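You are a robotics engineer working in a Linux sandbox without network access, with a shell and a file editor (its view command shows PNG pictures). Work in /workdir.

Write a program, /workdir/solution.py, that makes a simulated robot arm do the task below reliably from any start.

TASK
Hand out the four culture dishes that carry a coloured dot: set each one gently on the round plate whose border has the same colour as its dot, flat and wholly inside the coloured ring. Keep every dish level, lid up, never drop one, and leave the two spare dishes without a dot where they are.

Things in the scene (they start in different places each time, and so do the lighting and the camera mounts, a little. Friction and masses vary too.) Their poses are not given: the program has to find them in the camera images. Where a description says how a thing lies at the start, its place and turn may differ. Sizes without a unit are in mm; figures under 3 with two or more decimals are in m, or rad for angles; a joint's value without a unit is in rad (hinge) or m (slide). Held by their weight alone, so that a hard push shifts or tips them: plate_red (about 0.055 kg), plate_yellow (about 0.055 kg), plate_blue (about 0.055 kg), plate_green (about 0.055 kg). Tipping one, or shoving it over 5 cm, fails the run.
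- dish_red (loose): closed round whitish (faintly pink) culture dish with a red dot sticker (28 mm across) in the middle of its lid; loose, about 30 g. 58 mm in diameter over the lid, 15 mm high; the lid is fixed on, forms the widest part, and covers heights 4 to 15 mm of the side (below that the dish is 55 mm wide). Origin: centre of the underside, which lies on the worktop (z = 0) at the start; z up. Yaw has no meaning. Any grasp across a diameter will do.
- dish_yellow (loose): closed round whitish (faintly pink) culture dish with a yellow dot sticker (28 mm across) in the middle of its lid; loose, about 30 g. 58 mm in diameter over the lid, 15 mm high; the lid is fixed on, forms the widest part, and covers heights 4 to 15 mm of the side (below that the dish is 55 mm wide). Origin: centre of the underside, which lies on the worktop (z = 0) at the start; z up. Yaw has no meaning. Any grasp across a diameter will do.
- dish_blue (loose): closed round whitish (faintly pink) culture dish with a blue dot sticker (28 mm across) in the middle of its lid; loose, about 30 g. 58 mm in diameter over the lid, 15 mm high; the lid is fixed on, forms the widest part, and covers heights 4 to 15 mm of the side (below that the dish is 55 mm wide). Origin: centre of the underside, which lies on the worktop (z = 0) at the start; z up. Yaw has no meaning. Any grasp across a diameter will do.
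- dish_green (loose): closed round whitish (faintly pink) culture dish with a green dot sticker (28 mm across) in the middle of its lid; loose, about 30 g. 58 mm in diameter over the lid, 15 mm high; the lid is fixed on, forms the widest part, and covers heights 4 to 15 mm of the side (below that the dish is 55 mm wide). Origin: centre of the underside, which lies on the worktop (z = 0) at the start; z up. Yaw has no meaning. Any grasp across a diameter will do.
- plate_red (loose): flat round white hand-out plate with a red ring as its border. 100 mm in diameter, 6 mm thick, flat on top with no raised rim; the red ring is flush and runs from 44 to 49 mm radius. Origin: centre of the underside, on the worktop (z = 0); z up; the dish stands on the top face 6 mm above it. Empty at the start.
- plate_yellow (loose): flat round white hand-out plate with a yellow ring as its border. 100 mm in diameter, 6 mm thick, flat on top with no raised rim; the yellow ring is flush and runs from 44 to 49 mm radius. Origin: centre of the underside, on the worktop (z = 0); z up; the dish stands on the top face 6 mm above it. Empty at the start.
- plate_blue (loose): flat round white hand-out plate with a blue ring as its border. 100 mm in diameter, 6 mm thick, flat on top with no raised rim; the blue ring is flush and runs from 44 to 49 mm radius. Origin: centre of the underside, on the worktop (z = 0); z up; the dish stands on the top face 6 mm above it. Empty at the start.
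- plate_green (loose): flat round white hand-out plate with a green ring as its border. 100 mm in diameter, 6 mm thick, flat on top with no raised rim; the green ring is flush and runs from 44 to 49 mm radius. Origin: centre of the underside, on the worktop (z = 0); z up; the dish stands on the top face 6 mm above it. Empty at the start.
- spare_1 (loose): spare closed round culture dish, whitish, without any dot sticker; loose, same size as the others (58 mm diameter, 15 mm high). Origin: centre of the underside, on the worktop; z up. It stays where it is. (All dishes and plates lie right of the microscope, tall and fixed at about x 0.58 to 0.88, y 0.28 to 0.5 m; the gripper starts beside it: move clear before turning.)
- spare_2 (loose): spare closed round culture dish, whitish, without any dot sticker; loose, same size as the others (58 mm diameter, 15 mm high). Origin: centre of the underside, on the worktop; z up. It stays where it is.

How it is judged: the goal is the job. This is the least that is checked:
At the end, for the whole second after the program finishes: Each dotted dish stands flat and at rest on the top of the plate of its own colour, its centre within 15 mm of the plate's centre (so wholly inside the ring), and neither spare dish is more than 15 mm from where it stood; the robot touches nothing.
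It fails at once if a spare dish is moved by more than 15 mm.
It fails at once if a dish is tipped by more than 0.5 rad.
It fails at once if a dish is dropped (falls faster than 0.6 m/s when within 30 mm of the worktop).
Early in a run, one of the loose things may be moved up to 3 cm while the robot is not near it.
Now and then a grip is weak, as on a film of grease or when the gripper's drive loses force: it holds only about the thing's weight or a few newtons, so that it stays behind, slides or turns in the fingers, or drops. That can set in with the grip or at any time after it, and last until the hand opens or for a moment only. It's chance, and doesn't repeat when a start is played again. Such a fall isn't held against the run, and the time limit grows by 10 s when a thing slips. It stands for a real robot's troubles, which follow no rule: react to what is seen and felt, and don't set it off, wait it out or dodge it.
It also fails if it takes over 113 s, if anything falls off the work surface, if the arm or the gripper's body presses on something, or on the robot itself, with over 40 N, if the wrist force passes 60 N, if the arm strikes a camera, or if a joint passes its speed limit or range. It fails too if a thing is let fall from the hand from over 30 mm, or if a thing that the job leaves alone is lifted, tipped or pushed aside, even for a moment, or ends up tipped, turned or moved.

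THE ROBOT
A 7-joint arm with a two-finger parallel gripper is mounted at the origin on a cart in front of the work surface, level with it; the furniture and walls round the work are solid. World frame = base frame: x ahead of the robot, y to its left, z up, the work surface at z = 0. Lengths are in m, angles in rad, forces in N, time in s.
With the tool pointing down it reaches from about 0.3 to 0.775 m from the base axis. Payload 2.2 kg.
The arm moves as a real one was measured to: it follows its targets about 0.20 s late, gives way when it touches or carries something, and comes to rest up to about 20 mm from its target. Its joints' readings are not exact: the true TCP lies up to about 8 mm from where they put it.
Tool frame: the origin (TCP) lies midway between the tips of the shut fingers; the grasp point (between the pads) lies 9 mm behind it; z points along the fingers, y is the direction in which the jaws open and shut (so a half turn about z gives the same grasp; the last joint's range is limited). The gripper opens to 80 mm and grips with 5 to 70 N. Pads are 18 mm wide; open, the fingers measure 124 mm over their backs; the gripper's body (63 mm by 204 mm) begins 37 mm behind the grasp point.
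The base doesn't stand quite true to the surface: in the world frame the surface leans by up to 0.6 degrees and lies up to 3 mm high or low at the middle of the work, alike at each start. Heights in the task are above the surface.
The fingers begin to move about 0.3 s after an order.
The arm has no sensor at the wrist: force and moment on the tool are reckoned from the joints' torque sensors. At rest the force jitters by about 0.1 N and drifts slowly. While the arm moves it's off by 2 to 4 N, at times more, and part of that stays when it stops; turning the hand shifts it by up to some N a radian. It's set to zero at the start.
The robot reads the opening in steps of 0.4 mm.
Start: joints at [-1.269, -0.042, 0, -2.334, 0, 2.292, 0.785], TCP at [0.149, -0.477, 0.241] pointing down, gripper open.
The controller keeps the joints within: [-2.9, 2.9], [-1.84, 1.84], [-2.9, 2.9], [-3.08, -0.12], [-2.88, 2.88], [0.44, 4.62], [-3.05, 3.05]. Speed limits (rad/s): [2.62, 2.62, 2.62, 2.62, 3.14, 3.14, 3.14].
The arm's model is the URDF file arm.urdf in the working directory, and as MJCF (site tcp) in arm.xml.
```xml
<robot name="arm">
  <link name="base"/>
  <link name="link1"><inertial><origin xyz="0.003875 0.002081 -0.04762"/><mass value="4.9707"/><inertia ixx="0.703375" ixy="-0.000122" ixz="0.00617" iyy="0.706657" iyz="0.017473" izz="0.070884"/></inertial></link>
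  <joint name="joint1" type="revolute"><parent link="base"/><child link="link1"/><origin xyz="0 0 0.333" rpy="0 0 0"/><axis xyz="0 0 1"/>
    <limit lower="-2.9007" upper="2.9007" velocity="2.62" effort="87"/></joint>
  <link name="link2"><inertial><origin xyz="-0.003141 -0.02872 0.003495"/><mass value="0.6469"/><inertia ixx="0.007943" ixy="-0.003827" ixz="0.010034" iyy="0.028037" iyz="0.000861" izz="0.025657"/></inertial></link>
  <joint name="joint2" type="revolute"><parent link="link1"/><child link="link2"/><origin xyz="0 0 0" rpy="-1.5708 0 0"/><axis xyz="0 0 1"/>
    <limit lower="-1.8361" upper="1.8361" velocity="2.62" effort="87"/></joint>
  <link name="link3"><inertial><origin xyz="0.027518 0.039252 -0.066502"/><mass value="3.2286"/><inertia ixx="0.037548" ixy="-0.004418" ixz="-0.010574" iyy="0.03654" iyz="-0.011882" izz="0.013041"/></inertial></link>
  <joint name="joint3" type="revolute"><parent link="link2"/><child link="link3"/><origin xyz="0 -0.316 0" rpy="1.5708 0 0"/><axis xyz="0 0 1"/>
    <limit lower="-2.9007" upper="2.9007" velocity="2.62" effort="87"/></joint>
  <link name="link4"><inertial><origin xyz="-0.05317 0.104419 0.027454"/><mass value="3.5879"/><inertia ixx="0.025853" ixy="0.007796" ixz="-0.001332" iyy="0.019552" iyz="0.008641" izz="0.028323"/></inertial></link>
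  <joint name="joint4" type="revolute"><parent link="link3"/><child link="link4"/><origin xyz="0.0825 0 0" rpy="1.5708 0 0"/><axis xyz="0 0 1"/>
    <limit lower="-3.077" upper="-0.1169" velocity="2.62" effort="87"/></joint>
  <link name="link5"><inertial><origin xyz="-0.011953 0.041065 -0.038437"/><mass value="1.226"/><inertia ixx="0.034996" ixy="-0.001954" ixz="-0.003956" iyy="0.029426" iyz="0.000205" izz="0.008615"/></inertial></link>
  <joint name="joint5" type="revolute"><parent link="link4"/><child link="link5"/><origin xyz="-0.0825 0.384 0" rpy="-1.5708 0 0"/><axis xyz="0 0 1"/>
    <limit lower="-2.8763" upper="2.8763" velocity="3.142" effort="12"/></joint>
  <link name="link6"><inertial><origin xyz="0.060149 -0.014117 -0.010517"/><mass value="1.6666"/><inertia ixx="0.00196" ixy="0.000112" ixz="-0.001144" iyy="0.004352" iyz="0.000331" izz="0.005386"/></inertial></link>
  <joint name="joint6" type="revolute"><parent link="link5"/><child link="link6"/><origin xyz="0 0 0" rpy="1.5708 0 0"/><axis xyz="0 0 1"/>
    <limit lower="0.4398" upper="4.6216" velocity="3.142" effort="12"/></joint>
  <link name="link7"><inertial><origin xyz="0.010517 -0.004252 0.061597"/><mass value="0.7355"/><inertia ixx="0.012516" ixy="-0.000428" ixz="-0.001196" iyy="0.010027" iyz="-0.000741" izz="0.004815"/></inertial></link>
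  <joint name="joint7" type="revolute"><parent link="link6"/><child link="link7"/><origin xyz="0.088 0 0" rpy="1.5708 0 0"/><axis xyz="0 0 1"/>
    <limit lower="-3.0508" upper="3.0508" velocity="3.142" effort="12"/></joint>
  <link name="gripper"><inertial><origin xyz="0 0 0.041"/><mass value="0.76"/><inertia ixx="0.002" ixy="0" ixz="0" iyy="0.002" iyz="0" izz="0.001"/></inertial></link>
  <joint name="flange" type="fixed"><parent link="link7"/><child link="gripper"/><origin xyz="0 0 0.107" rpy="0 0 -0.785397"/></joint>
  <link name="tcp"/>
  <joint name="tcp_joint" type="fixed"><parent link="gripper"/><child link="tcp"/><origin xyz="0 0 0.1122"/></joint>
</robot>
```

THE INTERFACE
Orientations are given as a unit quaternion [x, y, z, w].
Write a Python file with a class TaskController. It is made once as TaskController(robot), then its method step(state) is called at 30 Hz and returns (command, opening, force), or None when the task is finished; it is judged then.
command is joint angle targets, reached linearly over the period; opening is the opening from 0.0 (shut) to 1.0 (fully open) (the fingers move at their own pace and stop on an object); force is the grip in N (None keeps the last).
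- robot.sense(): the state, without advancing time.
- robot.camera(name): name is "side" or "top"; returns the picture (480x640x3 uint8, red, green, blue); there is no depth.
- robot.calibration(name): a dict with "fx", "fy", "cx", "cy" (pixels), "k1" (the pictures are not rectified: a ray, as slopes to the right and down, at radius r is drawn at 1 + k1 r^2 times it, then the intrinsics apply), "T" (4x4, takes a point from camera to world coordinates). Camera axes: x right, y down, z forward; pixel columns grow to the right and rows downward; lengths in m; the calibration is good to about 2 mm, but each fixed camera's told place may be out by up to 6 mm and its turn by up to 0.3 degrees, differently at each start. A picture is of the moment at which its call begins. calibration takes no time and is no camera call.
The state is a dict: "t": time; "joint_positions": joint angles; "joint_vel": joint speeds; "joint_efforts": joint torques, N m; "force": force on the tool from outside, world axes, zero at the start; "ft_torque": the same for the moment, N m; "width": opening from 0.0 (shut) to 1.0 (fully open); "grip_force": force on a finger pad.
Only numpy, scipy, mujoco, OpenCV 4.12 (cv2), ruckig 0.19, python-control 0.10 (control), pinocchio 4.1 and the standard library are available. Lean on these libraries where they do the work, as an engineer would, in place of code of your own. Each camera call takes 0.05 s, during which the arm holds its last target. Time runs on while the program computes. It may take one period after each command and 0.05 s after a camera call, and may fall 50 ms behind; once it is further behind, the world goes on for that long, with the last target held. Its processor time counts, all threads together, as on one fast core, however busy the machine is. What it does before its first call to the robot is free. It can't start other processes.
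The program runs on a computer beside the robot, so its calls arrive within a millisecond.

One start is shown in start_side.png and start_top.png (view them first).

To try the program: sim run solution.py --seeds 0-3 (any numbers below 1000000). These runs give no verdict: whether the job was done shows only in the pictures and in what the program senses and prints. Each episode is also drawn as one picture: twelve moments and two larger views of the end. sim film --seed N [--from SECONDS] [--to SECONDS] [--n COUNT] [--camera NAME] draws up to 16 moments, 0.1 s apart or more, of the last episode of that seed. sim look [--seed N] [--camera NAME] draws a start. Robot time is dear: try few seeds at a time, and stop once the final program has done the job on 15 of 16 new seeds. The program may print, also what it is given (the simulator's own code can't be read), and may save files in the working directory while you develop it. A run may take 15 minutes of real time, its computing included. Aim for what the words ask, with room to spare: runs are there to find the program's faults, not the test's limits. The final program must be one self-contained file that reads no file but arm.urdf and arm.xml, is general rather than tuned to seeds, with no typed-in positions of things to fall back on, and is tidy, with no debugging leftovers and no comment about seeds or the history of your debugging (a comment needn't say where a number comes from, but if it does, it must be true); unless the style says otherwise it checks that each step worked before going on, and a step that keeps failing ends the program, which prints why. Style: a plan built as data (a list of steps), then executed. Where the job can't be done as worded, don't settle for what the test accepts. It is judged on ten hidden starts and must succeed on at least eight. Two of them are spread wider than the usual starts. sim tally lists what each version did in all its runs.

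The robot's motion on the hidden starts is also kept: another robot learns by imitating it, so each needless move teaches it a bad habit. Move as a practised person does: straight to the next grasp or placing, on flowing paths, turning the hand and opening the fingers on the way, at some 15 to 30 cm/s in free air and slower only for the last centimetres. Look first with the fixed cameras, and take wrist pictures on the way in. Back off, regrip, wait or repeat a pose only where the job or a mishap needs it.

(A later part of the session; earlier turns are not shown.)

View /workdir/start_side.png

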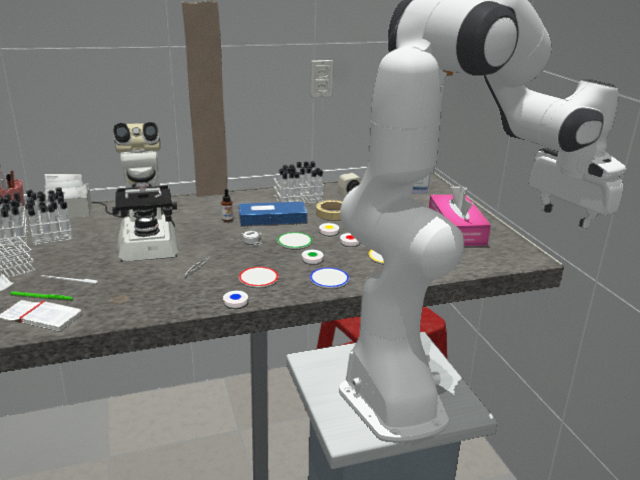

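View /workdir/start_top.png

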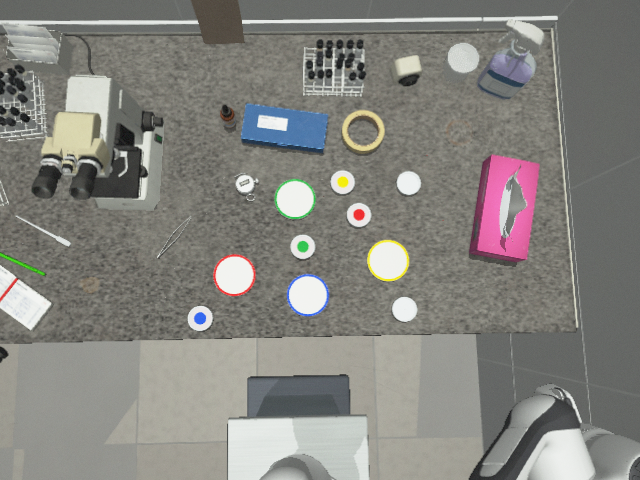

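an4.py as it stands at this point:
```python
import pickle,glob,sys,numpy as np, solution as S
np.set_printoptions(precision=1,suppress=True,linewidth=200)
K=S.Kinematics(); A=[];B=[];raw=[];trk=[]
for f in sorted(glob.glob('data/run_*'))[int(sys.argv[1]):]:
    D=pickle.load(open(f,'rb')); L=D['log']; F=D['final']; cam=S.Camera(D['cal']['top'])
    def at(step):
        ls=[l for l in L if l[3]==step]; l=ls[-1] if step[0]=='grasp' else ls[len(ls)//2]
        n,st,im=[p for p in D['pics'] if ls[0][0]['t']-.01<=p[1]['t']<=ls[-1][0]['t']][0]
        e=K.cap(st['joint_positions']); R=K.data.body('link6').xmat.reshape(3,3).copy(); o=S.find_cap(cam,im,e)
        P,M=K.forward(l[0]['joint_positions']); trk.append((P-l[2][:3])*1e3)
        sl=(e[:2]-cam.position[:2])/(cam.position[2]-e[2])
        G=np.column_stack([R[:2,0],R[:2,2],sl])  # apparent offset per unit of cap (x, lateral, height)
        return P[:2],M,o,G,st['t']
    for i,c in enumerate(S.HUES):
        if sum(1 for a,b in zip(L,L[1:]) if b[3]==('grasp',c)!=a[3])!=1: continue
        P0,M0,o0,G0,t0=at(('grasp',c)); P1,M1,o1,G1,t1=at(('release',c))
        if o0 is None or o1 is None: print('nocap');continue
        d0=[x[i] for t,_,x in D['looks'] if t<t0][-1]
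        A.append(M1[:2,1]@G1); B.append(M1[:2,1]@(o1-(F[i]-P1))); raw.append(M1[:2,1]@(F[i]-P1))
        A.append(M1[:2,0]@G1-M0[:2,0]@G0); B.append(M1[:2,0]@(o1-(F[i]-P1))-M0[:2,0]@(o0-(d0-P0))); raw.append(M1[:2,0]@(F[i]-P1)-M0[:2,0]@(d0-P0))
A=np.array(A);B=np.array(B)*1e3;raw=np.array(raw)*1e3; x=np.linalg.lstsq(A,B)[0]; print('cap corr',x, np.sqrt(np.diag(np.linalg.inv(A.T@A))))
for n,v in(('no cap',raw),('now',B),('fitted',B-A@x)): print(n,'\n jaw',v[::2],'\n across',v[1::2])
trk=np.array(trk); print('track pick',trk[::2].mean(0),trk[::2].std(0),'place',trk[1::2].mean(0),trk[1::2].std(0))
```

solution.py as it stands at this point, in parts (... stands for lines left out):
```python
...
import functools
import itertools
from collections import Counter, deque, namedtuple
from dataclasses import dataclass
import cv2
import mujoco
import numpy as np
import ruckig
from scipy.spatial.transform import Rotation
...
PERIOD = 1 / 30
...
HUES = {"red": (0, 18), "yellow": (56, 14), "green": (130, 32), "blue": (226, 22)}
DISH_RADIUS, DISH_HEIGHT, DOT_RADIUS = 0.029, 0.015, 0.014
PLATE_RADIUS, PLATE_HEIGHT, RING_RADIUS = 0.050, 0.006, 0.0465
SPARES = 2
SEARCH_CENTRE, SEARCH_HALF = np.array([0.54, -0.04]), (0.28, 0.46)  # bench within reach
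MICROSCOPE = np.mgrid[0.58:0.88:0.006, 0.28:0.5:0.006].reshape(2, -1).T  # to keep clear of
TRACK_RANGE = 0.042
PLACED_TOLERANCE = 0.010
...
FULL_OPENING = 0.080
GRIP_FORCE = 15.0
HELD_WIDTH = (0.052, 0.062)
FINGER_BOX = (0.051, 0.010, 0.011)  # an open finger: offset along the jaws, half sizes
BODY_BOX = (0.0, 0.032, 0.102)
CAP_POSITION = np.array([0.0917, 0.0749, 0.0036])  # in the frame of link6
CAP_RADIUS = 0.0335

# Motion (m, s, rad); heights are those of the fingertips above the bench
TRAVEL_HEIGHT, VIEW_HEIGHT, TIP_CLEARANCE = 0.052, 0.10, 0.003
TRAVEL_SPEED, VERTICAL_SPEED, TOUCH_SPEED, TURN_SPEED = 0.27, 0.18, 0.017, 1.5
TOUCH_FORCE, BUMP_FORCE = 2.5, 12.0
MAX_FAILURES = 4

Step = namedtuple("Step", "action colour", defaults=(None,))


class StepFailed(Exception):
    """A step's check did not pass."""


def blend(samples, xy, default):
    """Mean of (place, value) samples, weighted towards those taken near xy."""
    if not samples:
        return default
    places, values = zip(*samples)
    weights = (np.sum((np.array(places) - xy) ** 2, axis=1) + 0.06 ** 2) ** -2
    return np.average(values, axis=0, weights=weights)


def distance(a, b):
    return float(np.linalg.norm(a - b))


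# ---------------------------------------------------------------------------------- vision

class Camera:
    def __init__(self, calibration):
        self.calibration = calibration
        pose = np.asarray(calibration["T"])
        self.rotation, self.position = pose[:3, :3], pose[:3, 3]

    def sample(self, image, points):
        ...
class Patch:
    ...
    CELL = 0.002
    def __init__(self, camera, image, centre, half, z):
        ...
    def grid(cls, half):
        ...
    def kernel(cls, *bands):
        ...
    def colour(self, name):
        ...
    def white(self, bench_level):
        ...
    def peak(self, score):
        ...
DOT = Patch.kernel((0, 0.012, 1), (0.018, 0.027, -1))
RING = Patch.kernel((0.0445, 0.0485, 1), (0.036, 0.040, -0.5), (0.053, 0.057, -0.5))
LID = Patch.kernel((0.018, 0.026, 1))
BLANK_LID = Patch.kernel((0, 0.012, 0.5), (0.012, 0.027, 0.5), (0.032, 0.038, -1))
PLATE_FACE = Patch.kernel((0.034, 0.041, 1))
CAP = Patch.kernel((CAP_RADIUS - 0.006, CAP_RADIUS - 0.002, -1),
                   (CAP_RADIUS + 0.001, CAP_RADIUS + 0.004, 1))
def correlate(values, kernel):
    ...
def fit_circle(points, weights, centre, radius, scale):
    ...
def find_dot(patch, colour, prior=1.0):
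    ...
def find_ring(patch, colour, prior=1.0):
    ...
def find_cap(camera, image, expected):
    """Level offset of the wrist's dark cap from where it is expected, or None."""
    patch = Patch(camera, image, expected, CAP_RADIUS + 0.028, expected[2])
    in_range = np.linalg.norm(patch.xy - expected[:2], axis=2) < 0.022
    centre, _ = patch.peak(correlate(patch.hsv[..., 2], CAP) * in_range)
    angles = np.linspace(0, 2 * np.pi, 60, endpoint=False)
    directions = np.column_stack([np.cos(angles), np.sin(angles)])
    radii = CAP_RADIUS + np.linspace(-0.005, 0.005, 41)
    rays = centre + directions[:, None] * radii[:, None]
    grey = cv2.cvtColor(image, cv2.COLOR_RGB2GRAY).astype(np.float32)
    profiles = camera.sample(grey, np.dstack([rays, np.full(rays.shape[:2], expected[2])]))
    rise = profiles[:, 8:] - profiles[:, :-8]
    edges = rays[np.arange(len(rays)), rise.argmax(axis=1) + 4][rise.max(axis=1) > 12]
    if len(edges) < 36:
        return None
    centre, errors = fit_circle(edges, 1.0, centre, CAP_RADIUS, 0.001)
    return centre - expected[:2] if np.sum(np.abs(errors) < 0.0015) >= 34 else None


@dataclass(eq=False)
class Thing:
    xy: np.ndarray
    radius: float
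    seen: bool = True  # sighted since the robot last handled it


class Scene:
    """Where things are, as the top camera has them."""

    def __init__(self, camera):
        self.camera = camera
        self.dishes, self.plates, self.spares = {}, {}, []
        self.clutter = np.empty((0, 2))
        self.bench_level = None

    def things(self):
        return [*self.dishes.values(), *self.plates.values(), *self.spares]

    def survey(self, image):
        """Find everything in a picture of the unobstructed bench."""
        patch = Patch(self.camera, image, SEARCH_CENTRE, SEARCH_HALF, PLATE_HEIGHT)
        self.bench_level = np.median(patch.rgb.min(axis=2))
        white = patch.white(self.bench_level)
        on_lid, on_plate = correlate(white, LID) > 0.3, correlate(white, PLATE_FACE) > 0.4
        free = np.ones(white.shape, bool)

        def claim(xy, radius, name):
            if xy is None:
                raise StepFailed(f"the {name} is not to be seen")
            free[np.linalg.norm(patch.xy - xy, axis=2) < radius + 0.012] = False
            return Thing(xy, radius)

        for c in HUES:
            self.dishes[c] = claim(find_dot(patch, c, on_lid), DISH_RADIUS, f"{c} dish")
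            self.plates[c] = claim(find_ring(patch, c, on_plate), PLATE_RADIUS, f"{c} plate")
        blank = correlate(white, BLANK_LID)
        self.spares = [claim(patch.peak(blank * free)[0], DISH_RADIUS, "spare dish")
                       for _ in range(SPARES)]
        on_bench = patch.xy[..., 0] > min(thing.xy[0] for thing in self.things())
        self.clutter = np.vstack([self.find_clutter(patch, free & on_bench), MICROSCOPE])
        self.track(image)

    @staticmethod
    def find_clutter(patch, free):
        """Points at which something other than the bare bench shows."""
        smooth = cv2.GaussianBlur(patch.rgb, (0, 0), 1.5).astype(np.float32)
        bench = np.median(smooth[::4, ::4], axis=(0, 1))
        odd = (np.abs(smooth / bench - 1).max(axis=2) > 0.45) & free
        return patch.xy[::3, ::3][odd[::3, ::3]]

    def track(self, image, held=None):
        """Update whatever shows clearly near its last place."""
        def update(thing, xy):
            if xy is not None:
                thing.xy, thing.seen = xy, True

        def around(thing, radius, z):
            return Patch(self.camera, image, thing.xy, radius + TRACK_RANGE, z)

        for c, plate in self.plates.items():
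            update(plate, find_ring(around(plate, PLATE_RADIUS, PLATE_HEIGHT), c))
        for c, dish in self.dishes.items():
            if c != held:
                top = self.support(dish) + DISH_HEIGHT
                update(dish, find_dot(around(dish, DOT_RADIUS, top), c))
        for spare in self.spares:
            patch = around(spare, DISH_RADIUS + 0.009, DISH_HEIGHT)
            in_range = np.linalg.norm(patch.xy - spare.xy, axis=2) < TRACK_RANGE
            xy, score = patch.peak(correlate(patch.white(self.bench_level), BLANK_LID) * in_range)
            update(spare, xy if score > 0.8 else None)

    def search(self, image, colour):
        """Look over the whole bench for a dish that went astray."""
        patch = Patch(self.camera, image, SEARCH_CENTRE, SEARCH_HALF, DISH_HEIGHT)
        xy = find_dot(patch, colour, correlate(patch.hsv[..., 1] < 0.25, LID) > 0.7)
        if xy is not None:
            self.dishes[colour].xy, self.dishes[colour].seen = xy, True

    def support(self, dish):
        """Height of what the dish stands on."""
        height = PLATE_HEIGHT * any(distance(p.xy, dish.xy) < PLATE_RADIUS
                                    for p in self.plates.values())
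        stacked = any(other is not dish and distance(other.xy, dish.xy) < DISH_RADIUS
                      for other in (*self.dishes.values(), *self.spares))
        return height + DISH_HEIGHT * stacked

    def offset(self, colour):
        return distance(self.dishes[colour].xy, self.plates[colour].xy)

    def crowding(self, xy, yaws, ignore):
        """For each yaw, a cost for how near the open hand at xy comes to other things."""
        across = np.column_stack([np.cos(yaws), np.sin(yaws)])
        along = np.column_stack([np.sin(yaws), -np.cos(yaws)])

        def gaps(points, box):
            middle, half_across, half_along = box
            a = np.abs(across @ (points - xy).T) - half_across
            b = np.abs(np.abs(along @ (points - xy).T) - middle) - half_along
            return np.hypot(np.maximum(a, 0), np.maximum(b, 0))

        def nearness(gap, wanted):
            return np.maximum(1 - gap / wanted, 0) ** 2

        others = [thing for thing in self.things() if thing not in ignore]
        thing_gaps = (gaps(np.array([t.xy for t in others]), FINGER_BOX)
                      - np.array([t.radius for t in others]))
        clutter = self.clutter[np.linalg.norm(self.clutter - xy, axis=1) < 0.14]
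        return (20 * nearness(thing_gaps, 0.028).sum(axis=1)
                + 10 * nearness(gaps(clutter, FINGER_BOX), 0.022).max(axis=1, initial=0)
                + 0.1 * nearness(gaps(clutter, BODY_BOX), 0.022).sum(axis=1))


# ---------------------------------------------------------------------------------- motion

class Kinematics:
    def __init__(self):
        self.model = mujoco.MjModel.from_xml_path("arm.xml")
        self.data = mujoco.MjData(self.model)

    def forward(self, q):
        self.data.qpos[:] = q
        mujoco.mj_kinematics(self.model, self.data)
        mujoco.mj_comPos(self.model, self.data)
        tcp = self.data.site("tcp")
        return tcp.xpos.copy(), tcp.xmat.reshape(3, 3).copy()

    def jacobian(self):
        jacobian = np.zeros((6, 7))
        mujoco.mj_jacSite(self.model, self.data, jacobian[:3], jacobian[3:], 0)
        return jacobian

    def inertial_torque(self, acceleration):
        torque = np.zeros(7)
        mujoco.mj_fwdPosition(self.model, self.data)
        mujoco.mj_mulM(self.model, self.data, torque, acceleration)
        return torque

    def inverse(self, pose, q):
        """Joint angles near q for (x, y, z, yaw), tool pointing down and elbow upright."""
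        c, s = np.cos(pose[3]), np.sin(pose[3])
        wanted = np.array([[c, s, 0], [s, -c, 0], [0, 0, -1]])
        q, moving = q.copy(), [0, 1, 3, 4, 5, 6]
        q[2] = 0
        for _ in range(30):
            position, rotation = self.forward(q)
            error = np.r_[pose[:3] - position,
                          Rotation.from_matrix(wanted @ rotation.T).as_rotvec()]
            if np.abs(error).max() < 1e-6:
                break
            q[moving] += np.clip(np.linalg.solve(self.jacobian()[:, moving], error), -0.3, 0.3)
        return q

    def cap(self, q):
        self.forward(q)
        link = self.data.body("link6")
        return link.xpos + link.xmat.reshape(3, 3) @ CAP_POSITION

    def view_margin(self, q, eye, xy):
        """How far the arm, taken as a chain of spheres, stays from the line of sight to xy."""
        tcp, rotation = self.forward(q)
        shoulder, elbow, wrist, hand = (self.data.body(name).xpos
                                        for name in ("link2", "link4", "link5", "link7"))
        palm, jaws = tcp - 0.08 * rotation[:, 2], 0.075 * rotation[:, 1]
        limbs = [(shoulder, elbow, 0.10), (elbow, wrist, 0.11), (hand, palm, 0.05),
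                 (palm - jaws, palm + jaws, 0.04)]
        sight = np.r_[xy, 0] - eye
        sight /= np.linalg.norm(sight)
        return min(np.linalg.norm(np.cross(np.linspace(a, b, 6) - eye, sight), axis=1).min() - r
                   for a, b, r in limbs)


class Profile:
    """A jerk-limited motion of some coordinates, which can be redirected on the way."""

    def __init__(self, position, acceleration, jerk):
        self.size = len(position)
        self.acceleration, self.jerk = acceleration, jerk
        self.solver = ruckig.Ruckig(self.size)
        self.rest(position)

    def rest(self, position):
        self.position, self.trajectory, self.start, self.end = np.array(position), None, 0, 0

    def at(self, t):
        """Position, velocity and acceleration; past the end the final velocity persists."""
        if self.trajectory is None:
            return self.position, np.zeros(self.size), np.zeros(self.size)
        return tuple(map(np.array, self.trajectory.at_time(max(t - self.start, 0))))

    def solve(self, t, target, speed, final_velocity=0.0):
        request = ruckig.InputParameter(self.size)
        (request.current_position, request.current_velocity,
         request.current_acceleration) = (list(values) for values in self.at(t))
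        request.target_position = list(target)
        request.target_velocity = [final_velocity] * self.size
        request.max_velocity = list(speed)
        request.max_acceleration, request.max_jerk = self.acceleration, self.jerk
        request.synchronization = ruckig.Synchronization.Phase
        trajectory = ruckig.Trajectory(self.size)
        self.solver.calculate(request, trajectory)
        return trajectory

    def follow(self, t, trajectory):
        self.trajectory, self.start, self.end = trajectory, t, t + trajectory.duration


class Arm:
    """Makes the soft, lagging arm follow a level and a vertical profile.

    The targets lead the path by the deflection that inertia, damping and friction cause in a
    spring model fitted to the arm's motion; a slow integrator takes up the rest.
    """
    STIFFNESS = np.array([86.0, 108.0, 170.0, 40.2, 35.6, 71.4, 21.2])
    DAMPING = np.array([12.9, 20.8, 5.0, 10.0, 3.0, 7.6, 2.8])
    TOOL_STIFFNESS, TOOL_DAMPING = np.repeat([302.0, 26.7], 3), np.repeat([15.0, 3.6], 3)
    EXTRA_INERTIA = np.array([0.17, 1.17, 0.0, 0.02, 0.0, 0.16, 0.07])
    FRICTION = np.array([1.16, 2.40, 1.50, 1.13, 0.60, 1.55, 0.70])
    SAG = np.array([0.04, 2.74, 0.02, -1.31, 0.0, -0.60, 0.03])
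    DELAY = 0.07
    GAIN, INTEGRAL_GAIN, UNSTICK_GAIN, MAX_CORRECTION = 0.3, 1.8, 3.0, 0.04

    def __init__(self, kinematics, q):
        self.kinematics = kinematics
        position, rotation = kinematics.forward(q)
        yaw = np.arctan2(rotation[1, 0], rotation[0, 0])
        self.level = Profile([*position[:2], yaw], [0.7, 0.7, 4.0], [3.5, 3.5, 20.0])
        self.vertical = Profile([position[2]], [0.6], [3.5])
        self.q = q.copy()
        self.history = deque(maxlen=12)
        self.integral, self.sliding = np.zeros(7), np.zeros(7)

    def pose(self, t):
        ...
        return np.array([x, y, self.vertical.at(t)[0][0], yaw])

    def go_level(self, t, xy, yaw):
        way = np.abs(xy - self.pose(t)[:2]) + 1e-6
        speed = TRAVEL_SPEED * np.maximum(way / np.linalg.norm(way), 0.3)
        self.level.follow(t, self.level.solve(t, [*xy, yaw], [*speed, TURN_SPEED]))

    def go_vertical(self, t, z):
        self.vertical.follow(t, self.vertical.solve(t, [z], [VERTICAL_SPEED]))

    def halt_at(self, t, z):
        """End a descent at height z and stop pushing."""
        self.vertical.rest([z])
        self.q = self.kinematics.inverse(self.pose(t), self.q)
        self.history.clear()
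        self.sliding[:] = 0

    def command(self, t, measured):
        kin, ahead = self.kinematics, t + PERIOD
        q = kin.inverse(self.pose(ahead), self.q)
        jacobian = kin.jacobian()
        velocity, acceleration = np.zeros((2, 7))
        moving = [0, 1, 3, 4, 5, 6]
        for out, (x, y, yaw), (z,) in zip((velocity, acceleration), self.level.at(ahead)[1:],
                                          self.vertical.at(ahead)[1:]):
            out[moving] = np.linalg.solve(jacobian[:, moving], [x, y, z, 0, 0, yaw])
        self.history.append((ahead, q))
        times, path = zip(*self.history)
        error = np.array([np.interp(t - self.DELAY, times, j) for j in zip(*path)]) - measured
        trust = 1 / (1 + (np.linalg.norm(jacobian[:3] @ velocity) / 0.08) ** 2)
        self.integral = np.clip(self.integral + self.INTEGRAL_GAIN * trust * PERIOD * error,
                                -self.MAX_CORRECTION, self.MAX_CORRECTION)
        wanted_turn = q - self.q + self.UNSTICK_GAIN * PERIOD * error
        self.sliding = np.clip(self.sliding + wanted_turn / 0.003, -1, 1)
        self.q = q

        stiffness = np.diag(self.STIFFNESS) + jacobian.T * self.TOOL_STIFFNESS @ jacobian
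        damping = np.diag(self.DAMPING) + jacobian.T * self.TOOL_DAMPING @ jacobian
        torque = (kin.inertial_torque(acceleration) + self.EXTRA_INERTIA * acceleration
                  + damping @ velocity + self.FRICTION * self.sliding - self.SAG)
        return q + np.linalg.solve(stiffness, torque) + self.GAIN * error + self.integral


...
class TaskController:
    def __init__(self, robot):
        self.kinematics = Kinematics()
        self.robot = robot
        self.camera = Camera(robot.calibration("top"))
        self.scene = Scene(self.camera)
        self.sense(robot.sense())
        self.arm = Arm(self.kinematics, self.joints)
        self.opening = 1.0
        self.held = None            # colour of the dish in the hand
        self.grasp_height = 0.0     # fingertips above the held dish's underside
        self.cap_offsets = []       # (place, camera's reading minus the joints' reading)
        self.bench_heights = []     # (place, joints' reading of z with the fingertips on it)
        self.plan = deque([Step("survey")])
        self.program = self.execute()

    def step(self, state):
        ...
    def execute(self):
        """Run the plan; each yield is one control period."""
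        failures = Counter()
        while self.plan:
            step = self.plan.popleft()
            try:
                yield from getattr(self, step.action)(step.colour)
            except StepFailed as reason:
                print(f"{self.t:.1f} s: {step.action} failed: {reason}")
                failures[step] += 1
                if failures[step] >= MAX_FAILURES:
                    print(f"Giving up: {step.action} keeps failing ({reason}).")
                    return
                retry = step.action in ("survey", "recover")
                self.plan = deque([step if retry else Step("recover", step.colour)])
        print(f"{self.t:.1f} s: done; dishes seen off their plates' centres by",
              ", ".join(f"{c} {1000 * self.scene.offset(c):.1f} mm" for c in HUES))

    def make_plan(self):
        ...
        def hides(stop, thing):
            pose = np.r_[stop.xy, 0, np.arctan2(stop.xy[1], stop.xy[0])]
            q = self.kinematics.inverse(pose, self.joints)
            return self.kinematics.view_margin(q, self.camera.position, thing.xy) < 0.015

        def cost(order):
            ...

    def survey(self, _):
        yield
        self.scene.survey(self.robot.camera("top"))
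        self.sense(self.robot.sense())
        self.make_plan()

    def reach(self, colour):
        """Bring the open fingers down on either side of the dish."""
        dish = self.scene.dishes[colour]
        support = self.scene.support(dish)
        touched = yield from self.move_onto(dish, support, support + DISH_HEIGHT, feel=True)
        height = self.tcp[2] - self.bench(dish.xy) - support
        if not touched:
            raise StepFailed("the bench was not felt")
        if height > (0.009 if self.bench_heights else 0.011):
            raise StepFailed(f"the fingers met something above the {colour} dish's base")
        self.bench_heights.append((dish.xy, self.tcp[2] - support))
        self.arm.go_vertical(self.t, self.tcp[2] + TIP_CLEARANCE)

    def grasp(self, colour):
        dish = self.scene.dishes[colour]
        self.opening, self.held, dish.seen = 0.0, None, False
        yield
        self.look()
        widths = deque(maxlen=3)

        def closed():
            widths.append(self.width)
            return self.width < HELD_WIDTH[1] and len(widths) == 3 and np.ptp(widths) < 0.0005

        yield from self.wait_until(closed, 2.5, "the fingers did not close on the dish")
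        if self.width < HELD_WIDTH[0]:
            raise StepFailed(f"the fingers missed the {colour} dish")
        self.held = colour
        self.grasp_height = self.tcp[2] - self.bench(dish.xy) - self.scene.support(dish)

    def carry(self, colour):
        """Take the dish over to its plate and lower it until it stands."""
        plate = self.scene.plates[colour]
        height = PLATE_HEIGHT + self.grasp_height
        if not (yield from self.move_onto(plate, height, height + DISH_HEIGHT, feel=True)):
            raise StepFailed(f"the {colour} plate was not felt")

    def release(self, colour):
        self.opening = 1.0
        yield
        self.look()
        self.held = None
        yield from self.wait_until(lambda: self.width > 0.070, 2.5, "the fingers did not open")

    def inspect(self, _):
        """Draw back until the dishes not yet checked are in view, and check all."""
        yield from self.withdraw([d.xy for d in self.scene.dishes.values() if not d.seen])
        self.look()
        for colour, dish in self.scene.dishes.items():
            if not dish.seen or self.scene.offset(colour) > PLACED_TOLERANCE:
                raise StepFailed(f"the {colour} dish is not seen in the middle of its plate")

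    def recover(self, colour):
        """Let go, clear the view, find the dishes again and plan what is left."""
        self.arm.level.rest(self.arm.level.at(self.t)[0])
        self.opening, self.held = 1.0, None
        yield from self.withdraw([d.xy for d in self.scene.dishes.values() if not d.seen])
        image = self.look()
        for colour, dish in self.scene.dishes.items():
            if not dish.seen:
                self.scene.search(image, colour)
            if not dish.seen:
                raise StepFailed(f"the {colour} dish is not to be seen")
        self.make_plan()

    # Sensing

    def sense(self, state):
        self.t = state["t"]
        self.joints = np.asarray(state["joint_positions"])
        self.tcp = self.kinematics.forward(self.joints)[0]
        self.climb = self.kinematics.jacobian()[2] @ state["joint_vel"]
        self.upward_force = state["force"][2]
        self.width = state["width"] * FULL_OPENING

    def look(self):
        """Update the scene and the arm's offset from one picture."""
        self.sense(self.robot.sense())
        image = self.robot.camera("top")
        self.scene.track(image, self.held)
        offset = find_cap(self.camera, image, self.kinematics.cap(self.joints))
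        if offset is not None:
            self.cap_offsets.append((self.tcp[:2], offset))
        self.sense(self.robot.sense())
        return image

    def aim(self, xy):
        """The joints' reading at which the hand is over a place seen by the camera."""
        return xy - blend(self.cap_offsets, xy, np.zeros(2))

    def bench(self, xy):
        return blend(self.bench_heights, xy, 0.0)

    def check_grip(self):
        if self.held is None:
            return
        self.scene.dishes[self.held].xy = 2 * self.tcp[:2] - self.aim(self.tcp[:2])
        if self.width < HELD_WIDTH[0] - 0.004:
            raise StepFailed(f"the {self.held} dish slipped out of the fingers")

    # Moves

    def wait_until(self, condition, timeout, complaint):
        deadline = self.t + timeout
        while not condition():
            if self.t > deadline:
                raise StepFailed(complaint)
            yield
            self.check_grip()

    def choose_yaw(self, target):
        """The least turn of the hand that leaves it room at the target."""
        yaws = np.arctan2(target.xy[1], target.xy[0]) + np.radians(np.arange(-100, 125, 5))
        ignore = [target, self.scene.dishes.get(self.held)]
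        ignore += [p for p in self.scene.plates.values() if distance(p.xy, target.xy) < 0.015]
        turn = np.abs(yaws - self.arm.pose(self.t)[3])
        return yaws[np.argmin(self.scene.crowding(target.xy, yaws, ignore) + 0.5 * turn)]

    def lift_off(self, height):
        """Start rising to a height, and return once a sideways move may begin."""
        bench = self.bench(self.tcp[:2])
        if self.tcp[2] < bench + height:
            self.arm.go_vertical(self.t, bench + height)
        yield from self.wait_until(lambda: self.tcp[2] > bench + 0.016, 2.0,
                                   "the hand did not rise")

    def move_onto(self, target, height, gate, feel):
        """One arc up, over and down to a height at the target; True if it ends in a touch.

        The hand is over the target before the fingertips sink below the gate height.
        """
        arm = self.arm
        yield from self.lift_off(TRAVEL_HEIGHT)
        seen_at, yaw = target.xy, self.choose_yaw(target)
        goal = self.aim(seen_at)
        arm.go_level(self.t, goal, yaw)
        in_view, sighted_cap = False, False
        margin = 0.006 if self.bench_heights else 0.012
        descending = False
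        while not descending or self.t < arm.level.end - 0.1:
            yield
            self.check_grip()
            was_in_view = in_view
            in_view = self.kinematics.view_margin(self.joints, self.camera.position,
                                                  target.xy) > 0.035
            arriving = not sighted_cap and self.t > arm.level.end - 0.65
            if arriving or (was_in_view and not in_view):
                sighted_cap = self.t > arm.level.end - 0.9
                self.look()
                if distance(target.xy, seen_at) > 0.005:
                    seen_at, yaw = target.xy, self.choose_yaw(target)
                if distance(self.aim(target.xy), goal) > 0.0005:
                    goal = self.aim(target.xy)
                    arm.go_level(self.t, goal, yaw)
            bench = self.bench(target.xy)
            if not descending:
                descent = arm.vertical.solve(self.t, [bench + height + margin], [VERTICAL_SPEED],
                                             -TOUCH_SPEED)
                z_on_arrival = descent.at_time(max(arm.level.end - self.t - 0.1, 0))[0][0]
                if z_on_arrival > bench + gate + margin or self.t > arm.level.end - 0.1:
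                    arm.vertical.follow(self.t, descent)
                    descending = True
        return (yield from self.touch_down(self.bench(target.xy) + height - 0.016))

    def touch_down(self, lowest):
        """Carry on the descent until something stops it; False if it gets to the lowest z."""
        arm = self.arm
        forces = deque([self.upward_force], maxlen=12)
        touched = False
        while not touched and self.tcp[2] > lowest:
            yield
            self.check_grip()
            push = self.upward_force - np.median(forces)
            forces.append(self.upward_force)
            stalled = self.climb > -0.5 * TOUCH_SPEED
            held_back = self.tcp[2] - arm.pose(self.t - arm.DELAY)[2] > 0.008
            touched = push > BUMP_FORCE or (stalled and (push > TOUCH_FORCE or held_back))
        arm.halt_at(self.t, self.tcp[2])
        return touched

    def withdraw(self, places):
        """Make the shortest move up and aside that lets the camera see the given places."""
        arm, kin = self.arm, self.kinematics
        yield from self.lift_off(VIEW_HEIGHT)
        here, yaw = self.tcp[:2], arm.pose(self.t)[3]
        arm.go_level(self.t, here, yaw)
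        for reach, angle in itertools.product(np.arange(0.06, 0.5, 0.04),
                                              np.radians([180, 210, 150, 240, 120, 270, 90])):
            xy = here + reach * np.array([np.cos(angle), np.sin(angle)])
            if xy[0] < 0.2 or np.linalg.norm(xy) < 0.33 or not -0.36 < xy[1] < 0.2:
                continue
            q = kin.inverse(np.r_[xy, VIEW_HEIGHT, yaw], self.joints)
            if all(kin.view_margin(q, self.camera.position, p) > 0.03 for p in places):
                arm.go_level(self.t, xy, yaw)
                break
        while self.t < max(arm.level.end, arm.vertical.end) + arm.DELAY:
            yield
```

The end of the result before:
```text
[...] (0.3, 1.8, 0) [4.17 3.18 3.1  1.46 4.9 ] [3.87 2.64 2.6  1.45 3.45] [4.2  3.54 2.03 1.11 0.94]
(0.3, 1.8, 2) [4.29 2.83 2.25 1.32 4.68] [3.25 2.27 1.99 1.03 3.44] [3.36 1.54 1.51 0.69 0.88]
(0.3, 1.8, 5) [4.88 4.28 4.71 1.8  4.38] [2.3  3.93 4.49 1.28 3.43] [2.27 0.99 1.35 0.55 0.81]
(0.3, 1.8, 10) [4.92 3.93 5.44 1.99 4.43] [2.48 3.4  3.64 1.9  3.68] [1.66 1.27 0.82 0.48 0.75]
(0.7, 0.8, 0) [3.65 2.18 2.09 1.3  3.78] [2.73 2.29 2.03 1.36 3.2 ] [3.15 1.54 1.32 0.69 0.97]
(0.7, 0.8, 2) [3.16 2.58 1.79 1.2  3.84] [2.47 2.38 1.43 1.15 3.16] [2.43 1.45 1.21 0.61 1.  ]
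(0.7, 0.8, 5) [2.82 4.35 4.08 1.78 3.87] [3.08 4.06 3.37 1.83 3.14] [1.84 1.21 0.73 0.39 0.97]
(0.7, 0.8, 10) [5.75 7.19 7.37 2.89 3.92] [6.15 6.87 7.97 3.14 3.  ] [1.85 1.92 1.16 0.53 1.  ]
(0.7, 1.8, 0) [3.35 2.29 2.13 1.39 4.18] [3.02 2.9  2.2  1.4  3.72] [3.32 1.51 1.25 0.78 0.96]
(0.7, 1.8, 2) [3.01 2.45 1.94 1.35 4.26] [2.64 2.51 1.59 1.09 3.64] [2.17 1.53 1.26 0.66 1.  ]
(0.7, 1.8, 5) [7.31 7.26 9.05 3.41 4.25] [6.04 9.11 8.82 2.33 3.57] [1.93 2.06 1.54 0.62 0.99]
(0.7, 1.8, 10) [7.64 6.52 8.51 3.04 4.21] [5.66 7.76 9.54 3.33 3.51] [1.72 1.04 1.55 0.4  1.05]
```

```bash
cd /workdir; python - <<'E'
s=open('solution.py').read()
a=s.index("    STIFFNESS = np"); b=s.index("    def __init__(self, kinematics, q)")
s=s[:a]+'''    STIFFNESS = np.array([83.0, 120.0, 108.0, 26.5, 36.1, 104.0, 15.1])
    DAMPING = np.array([11.7, 22.4, 4.3, 7.6, 3.0, 12.1, 1.9])
    TOOL_STIFFNESS, TOOL_DAMPING = np.repeat([365.0, 19.4], 3), np.repeat([23.2, 2.5], 3)
    EXTRA_INERTIA = np.array([0.28, 1.26, 0.0, -0.07, 0.0, 0.37, 0.03])
    FRICTION = np.array([1.14, 2.57, 1.34, 1.03, 0.60, 2.03, 0.51])
    SAG = np.array([0.07, 3.01, 0.0, -1.34, 0.0, -0.56, 0.02])
    DELAY = 0.073
    GAIN, INTEGRAL_GAIN, UNSTICK_GAIN, MAX_CORRECTION = 0.4, 1.0, 2.0, 0.04

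'''+s[b:]
a=s.index("    def go_vertical("); b=s.index("    def command(")
s=s[:a]+'''    def go_vertical(self, t, z, speed=VERTICAL_SPEED, final_velocity=0.0):
        self.vertical.follow(t, self.vertical.solve(t, [z], [speed], final_velocity))

    def halt_at(self, t, position):
        """Stay where a descent was stopped, and stop pushing."""
        self.level.rest([*position[:2], self.pose(t)[3]])
        self.vertical.rest(position[2:])
        self.q = self.kinematics.inverse(self.pose(t), self.q)
        self.history.clear()
        self.sliding[:] = 0

'''+s[b:]
a=s.index("# Motion (m, s"); b=s.index("Step = named")
s=s[:a]+'''# Motion (m, s, rad, N); heights are those of the fingertips above the bench
TRAVEL_HEIGHT, VIEW_HEIGHT, TIP_CLEARANCE = 0.052, 0.10, 0.003
TRAVEL_SPEED, VERTICAL_SPEED, TURN_SPEED = 0.26, 0.15, 1.5
LANDING_SPEED, TOUCH_SPEED = 0.05, 0.017
YAW_RANGE = np.radians([-100, 120])  # of the hand, from the arm's own bearing
TOUCH_FORCE, BUMP_FORCE = 2.5, 12.0
MAX_FAILURES = 4

'''+s[b:]
s=s.replace('''def distance(a, b):
    return float(np.linalg.norm(a - b))
''','''def distance(a, b):
    return float(np.linalg.norm(a - b))


def bearing(xy):
    return np.arctan2(xy[1], xy[0])
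''')
s=s.replace("np.r_[stop.xy, 0, np.arctan2(stop.xy[1], stop.xy[0])]","np.r_[stop.xy, 0, bearing(stop.xy)]")
s=s.replace('''    def things(self):
        return [*self.dishes.values(), *self.plates.values(), *self.spares]
''','''    def things(self):
        return [*self.dishes.values(), *self.plates.values(), *self.spares]

    def unseen(self):
        """Names and records of the dishes and plates not sighted since they were handled."""
        return {f"{colour} {kind}": thing
                for kind, group in (("dish", self.dishes), ("plate", self.plates))
                for colour, thing in group.items() if not thing.seen}
''')
s=s.replace("update(spare, xy if score > 0.8 else None)","update(spare, xy if score > 0.85 else None)")
a=s.index("    def search(self"); b=s.index("    def support(")
s=s[:a]+'''    def search(self, image):
        """Look over the whole bench for dishes that went astray."""
        for colour, dish in self.dishes.items():
            if not dish.seen:
                patch = Patch(self.camera, image, SEARCH_CENTRE, SEARCH_HALF, DISH_HEIGHT)
                xy = find_dot(patch, colour, correlate(patch.hsv[..., 1] < 0.25, LID) > 0.7)
                if xy is not None:
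                    dish.xy, dish.seen = xy, True

'''+s[b:]
a=s.index("    def reach(self"); 
s=s[:a]+'''    def reach(self, colour):
        """Bring the open fingers down beside the dish; the first time, feel for the bench."""
        dish = self.scene.dishes[colour]
        base = self.scene.support(dish)
        first = not self.bench_heights
        yield from self.arc_to(dish, base + DISH_HEIGHT + (0.012 if first else 0.005))
        dish.seen = False
        base += self.bench(dish.xy)
        if first:
            touched = yield from self.land(base + 0.008, feel_to=base - 0.016)
            if not touched:
                raise StepFailed("the bench was not felt")
        else:
            touched = yield from self.land(base + TIP_CLEARANCE + 0.001)
        if touched:
            if self.tcp[2] - base > (0.012 if first else 0.009):
                raise StepFailed(f"the fingers came down on something at the {colour} dish")
            if first:
                self.bench_heights.append((dish.xy, self.tcp[2] - base))
            self.arm.go_vertical(self.t, self.tcp[2] + TIP_CLEARANCE)

    def grasp(self, colour):
        dish = self.scene.dishes[colour]
        self.opening = 0.0
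        yield
        self.look()
        widths = deque(maxlen=3)

        def closed():
            widths.append(self.width)
            return self.width < HELD_WIDTH[1] and len(widths) == 3 and np.ptp(widths) < 0.0005

        yield from self.wait_until(closed, 2.5, "the fingers did not close on the dish")
        if self.width < HELD_WIDTH[0]:
            raise StepFailed(f"the fingers missed the {colour} dish")
        self.held, dish.seen = colour, False
        self.grasp_height = self.tcp[2] - self.bench(dish.xy) - self.scene.support(dish)

    def carry(self, colour):
        """Take the dish over to its plate and lower it until it stands."""
        plate = self.scene.plates[colour]
        height = PLATE_HEIGHT + self.grasp_height
        yield from self.arc_to(plate, height + DISH_HEIGHT)
        z = self.bench(plate.xy) + height
        if not (yield from self.land(z + 0.005, feel_to=z - 0.016)):
            raise StepFailed(f"the {colour} plate was not felt")

    def release(self, colour):
        self.opening = 1.0
        yield
        self.look()
        self.held, self.scene.plates[colour].seen = None, False
        yield from self.let_go()

    def inspect(self, _):
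        """Draw back until what is not yet checked is in view, and check every dish."""
        yield from self.regain_sight()
        for colour in HUES:
            if self.scene.offset(colour) > PLACED_TOLERANCE:
                raise StepFailed(f"the {colour} dish is off the middle of its plate")

    def recover(self, _):
        """Let go, find the dishes again and plan what is left."""
        self.opening, self.held = 1.0, None
        if self.t > self.arm.vertical.end and self.tcp[2] < self.bench(self.tcp[:2]) + 0.035:
            yield from self.let_go()
        yield from self.regain_sight()
        self.make_plan()

    # Sensing

    def sense(self, state):
        self.t = state["t"]
        self.joints = np.asarray(state["joint_positions"])
        self.tcp = self.kinematics.forward(self.joints)[0]
        self.climb = self.kinematics.jacobian()[2] @ state["joint_vel"]
        self.upward_force = state["force"][2]
        self.width = state["width"] * FULL_OPENING

    def look(self):
        """Update the scene and the arm's offset from one picture."""
        self.sense(self.robot.sense())
        image = self.robot.camera("top")
        self.scene.track(image, self.held)
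        offset = find_cap(self.camera, image, self.kinematics.cap(self.joints))
        if offset is not None:
            self.cap_offsets.append((self.tcp[:2], offset))
        self.sense(self.robot.sense())
        return image

    def aim(self, xy):
        """The joints' reading at which the hand is over a place seen by the camera."""
        return xy - blend(self.cap_offsets, xy, np.zeros(2))

    def bench(self, xy):
        return blend(self.bench_heights, xy, 0.0)

    def follow_held_dish(self):
        if self.held is not None:
            self.scene.dishes[self.held].xy = self.tcp[:2]
            if self.width < HELD_WIDTH[0] - 0.004:
                raise StepFailed(f"the {self.held} dish slipped out of the fingers")

    # Moves

    def tick(self):
        yield
        self.follow_held_dish()

    def wait_until(self, condition, timeout, complaint):
        deadline = self.t + timeout
        while not condition():
            if self.t > deadline:
                raise StepFailed(complaint)
            yield from self.tick()

    def let_go(self):
        self.opening = 1.0
        yield from self.wait_until(lambda: self.width > HELD_WIDTH[1] + 0.002, 2.5,
                                   "the fingers did not open")

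    def choose_yaw(self, target):
        """The least turn of the hand that leaves it room at the target."""
        yaws = bearing(target.xy) + np.linspace(*YAW_RANGE, 89)
        ignore = [target, self.scene.dishes.get(self.held)]
        ignore += [p for p in self.scene.plates.values() if distance(p.xy, target.xy) < 0.015]
        turn = np.abs(yaws - self.arm.pose(self.t)[3])
        return yaws[np.argmin(self.scene.crowding(target.xy, yaws, ignore) + 0.5 * turn)]

    def lift_off(self, height):
        """Start rising to a height, and return once a sideways move may begin."""
        start, goal = self.tcp[2], self.bench(self.tcp[:2]) + height
        if start < goal + 0.02:
            self.arm.go_vertical(self.t, goal)
        yield from self.wait_until(lambda: self.tcp[2] > min(start + 0.008, goal - 0.02), 2.0,
                                   "the hand did not rise")

    def arc_to(self, target, gate):
        """One arc up, over and down, which passes the gate height right above the target.

        Pictures are taken just before the arm hides the target, and while slowing down.
        """
        arm = self.arm
        yield from self.lift_off(TRAVEL_HEIGHT)
        seen_at, yaw = target.xy, self.choose_yaw(target)
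        goal = self.aim(seen_at)
        arm.go_level(self.t, goal, yaw)
        in_view = looked_on_arrival = descending = False
        while not descending or self.t < arm.vertical.end - PERIOD:
            yield from self.tick()
            was_in_view = in_view
            in_view = self.kinematics.view_margin(self.joints, self.camera.position,
                                                  target.xy) > 0.03
            time_left = arm.level.end - self.t
            if not looked_on_arrival and (time_left < 0.65 or (was_in_view and not in_view)):
                looked_on_arrival = time_left < 0.9
                self.look()
                if distance(target.xy, seen_at) > 0.005:
                    seen_at, yaw = target.xy, self.choose_yaw(target)
                if distance(self.aim(target.xy), goal) > 0.0005:
                    goal = self.aim(target.xy)
                    arm.go_level(self.t, goal, yaw)
                    descending = False
            if not descending:
                z = self.bench(target.xy) + gate
                descent = arm.vertical.solve(self.t, [z], [VERTICAL_SPEED], -LANDING_SPEED)
                slack = arm.level.end - self.t - descent.duration
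                descending = slack < PERIOD
                if descending:
                    arm.vertical.follow(self.t, descent)
                elif arm.vertical.at(arm.vertical.end)[1][0] < -0.01:
                    arm.go_vertical(self.t, self.bench(target.xy) + TRAVEL_HEIGHT)

    def land(self, z, feel_to=None):
        """Sink to z, and on to feel_to at a creep if given; True if something stops the hand."""
        arm = self.arm
        arm.go_vertical(self.t, z, LANDING_SPEED, 0.0 if feel_to is None else -TOUCH_SPEED)
        lowest = z + 0.003 if feel_to is None else feel_to
        forces = deque([self.upward_force], maxlen=12)
        while self.tcp[2] > lowest:
            yield from self.tick()
            push = self.upward_force - np.median(forces)
            forces.append(self.upward_force)
            stalled = self.climb > -0.5 * TOUCH_SPEED
            held_back = (self.tcp[2] - arm.pose(self.t - arm.DELAY)[2] > 0.008
                         or (feel_to is None and self.t > arm.vertical.end + 0.3))
            if push > BUMP_FORCE or (stalled and (push > TOUCH_FORCE or held_back)):
                arm.halt_at(self.t, self.tcp)
                return True
        if feel_to is not None:
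            arm.halt_at(self.t, self.tcp)
        return False

    def regain_sight(self):
        """Withdraw, further if need be, until everything handled has been sighted again."""
        for margin in (0.035, 0.10, 0.20):
            unseen = self.scene.unseen()
            if not unseen:
                return
            yield from self.withdraw([thing.xy for thing in unseen.values()], margin)
            self.scene.search(self.look())
        if self.scene.unseen():
            raise StepFailed("not to be seen: " + ", ".join(self.scene.unseen()))

    def withdraw(self, places, margin):
        """The shortest move up and aside that clears the camera's view of the places."""
        arm, kin = self.arm, self.kinematics
        yield from self.lift_off(VIEW_HEIGHT)
        here, yaw_now = self.tcp[:2], arm.pose(self.t)[3]
        best = (-np.inf, here, yaw_now)
        for way, angle in itertools.product(np.arange(0.10, 0.6, 0.05),
                                            np.radians([180, 215, 145, 260, 100])):
            xy = here + way * np.array([np.cos(angle), np.sin(angle)])
            if (np.linalg.norm(xy) < 0.33 or xy[0] < 0.2 or abs(xy[1]) > 0.36
                    or np.linalg.norm(MICROSCOPE - xy, axis=1).min() < 0.16):
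                continue
            yaw = np.clip(yaw_now, *(bearing(xy) + YAW_RANGE))
            q = kin.inverse(np.r_[xy, VIEW_HEIGHT, yaw], self.joints)
            clearance = min(kin.view_margin(q, self.camera.position, p) for p in places)
            best = max(best, (clearance, xy, yaw), key=lambda option: option[0])
            if clearance > margin:
                break
        arm.go_level(self.t, *best[1:])
        while self.t < max(arm.level.end, arm.vertical.end) + arm.DELAY:
            yield
'''
s=s.replace('''                retry = step.action in ("survey", "recover")
                self.plan = deque([step if retry else Step("recover", step.colour)])''','''                self.plan = deque([step if step.action == "survey" else Step("recover")])''')
# one touch gives the bench height
s=s.replace("        self.bench_heights = []     # (place, joints' reading of z with the fingertips on it)\n","        self.bench = 0.0            # joints' reading of z with the fingertips on the bench\n        self.bench_felt = False\n")
s=s.replace('''    def bench(self, xy):
        return blend(self.bench_heights, xy, 0.0)

''','')
import re
s=re.sub(r"self\.bench\((dish\.xy|plate\.xy|target\.xy|self\.tcp\[:2\])\)","self.bench",s)
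s=s.replace("first = not self.bench_heights","first = not self.bench_felt").replace("self.bench_heights.append((dish.xy, self.tcp[2] - base))","self.bench, self.bench_felt = self.tcp[2] - base, True")
a=s.index("def blend("); b=s.index("def distance(")
s=s[:a]+s[b:]
s=s.replace('''        return xy - blend(self.cap_offsets, xy, np.zeros(2))
''','''        if not self.cap_offsets:
            return xy
        places, offsets = zip(*self.cap_offsets)
        nearness = (np.sum((np.array(places) - xy) ** 2, axis=1) + 0.08 ** 2) ** -2
        return xy - np.average(offsets, axis=0, weights=nearness)
''')
open('solution.py','w').write(s)
l=open('logger.txt').read()
l=l.replace("bench=s.bench_heights","bench=s.bench").replace("[(p.round(2).tolist(),round(z*1e3,1)) for p,z in s.bench_heights]","round(s.bench*1e3,1),'weak',[(round(l[4],2),round(l[0]['grip_force'],1)) for l in s.log if l[3][0]=='carry' and l[0]['grip_force']<10][::4]").replace(">.004",">.007")
open('logger.txt','w').write(l)
E
python - <<'E'
import pickle,glob,numpy as np,cv2,solution as S,time
K=S.Kinematics(); o=[];n=0
for f in sorted(glob.glob('data/run_*')):
    D=pickle.load(open(f,'rb')); cam=S.Camera(D['cal']['top']); R=[]
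    for _,st,im in D['pics'][1:]:
        e=K.cap(st['joint_positions']); r=S.find_cap(cam,im,e); n+=1
        if r is None: o.append(cv2.resize(S.Patch(cam,im,e,.07,e[2]).rgb[::-1,::-1,::-1],None,fx=5,fy=5))
        else: R.append(r*1e3)
    print(np.mean(R,0).round(1),np.std(R,0).round(1))
print(n,len(o))
if o: cv2.imwrite('m.png',np.hstack(o))
E
cat solution.py logger.txt > dev.py; sim run dev.py --seeds 5-10; python an4.py -6
```

```text
[0.5 3. ] [0.7 1.2]
[-2.8 -1.7] [0.8 1.3]
[-6.7  9. ] [1.5 2. ]
[-8.4  4.2] [1.1 2.3]
[1.1 3.4] [0.7 1.1]
97 0
seed 5: ran (24.9 s, 0.2 s of it while the program computed)
  peaks (forces smoothed over 0.04 s; joint_speed as a share of its limit): {'wrist_N': 5.71, 'joint_speed': 0.39}
  printed:
    6.0 moved pyellow [ 18.9 -15.3]
    8.2 moved dgreen [-5.1  5.7]
    23.5 s: done; dishes seen off their plates' centres by red 2.6 mm, yellow 0.8 mm, green 1.2 mm, blue 0.8 mm
    bench 2.4 weak []
seed 6: ran (26.47 s, 0.14 s of it while the program computed)
  peaks (forces smoothed over 0.04 s; joint_speed as a share of its limit): {'wrist_N': 5.97, 'joint_speed': 0.47}
  printed:
    5.0 moved pred [-16.9  -9.1]
    25.2 s: done; dishes seen off their plates' centres by red 1.9 mm, yellow 2.0 mm, green 2.0 mm, blue 3.4 mm
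    bench 2.4 weak []
seed 7: ran (24.66 s, 0.14 s of it while the program computed)
  peaks (forces smoothed over 0.04 s; joint_speed as a share of its limit): {'wrist_N': 6.15, 'joint_speed': 0.5}
  printed:
    3.1 moved pgreen [22.9  8. ]
    23.4 s: done; dishes seen off their plates' centres by red 4.1 mm, yellow 2.2 mm, green 1.7 mm, blue 1.7 mm
    bench 2.6 weak []
seed 8: ran (26.24 s, 0.19 s of it while the program computed)
  peaks (forces smoothed over 0.04 s; joint_speed as a share of its limit): {'wrist_N': 5.68, 'joint_speed': 0.39}
  printed:
    1.3 moved pred [16.7  4.7]
    24.9 s: done; dishes seen off their plates' centres by red 1.7 mm, yellow 1.5 mm, green 2.2 mm, blue 1.1 mm
    bench 2.9 weak []
seed 9: ran (24.75 s, 0.13 s of it while the program computed)
  peaks (forces smoothed over 0.04 s; joint_speed as a share of its limit): {'wrist_N': 8.67, 'joint_speed': 0.4}
  printed:
    1.7 moved dyellow [-13.1  19.7]
    23.4 s: done; dishes seen off their plates' centres by red 2.4 mm, yellow 2.2 mm, green 2.8 mm, blue 0.9 mm
    bench 3.1 weak [(4.12, 4.7)]
seed 10: ran (26.49 s, 0.14 s of it while the program computed)
  peaks (forces smoothed over 0.04 s; joint_speed as a share of its limit): {'wrist_N': 6.11, 'joint_speed': 0.41}
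  printed:
    5.0 moved pgreen [-14.   10.2]
    25.2 s: done; dishes seen off their plates' centres by red 0.5 mm, yellow 2.4 mm, green 1.3 mm, blue 2.5 mm
    bench 2.4 weak []
seed 5 drawn, picture: /workdir/pics/film_15_5.png
seed 6 drawn, picture: /workdir/pics/film_15_6.png
seed 7 drawn, picture: /workdir/pics/film_15_7.png
seed 8 drawn, picture: /workdir/pics/film_15_8.png
seed 9 drawn, picture: /workdir/pics/film_15_9.png
seed 10 drawn, picture: /workdir/pics/film_15_10.png
6 run
cap corr [-0.4 -0.1 -1.4] [0.4 0.3 1.3]
no cap 
 jaw [ 0.4 -2.5  3.5  2.1  0.7  1.8 -0.2  2.7  0.9 -3.6  0.4 -0.8  0.3  1.   3.5 -0.5  2.6  2.6 -0.9 -6.1 -2.5 -4.1 -2.6 -2. ] 
 across [ 1.6 -0.8 -0.1  1.2 -1.5 -0.3 -0.3  0.1  3.  -1.  -0.5 -1.9  0.3 -0.8  1.6 -0.2  2.5  3.8  1.2  0.7  1.7  1.3  2.1  0.5]
now 
 jaw [ 0.7 -0.8  0.8  0.5 -0.8 -2.5 -1.5 -1.5 -0.   2.2  0.2  2.1 -1.   0.8 -0.8  0.4  0.1 -0.9  1.9  2.3  0.1  0.5 -0.1  0.4] 
 across [-0.6 -0.1  2.5  0.4  0.1  0.7  0.7  0.8 -2.1 -0.5 -1.6  1.9  0.9  0.  -1.2 -0.5 -0.7 -0.3  0.6 -1.  -0.9  0.3 -3.   3.1]
fitted 
 jaw [ 0.4 -0.5  0.3 -0.1 -0.8 -2.3 -1.1 -1.8 -0.3  2.2 -0.1  1.6 -0.6  0.7 -1.1  0.4 -0.4 -1.3  1.3  2.5 -0.5 -0.1 -0.6 -0.4] 
 across [-0.8  0.1  2.3  0.2 -0.1  0.5  0.5  0.4 -2.4 -0.3 -1.2  1.7  0.8 -0.1 -1.6 -0.4 -1.  -0.9  0.2 -1.1 -1.1  0.2 -3.   2.8]
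track pick [ 0.1 -0.3 -0. ] [0.5 0.6 0.4] place [ 0.4 -0.   0.1] [0.1 0.1 0. ]
```

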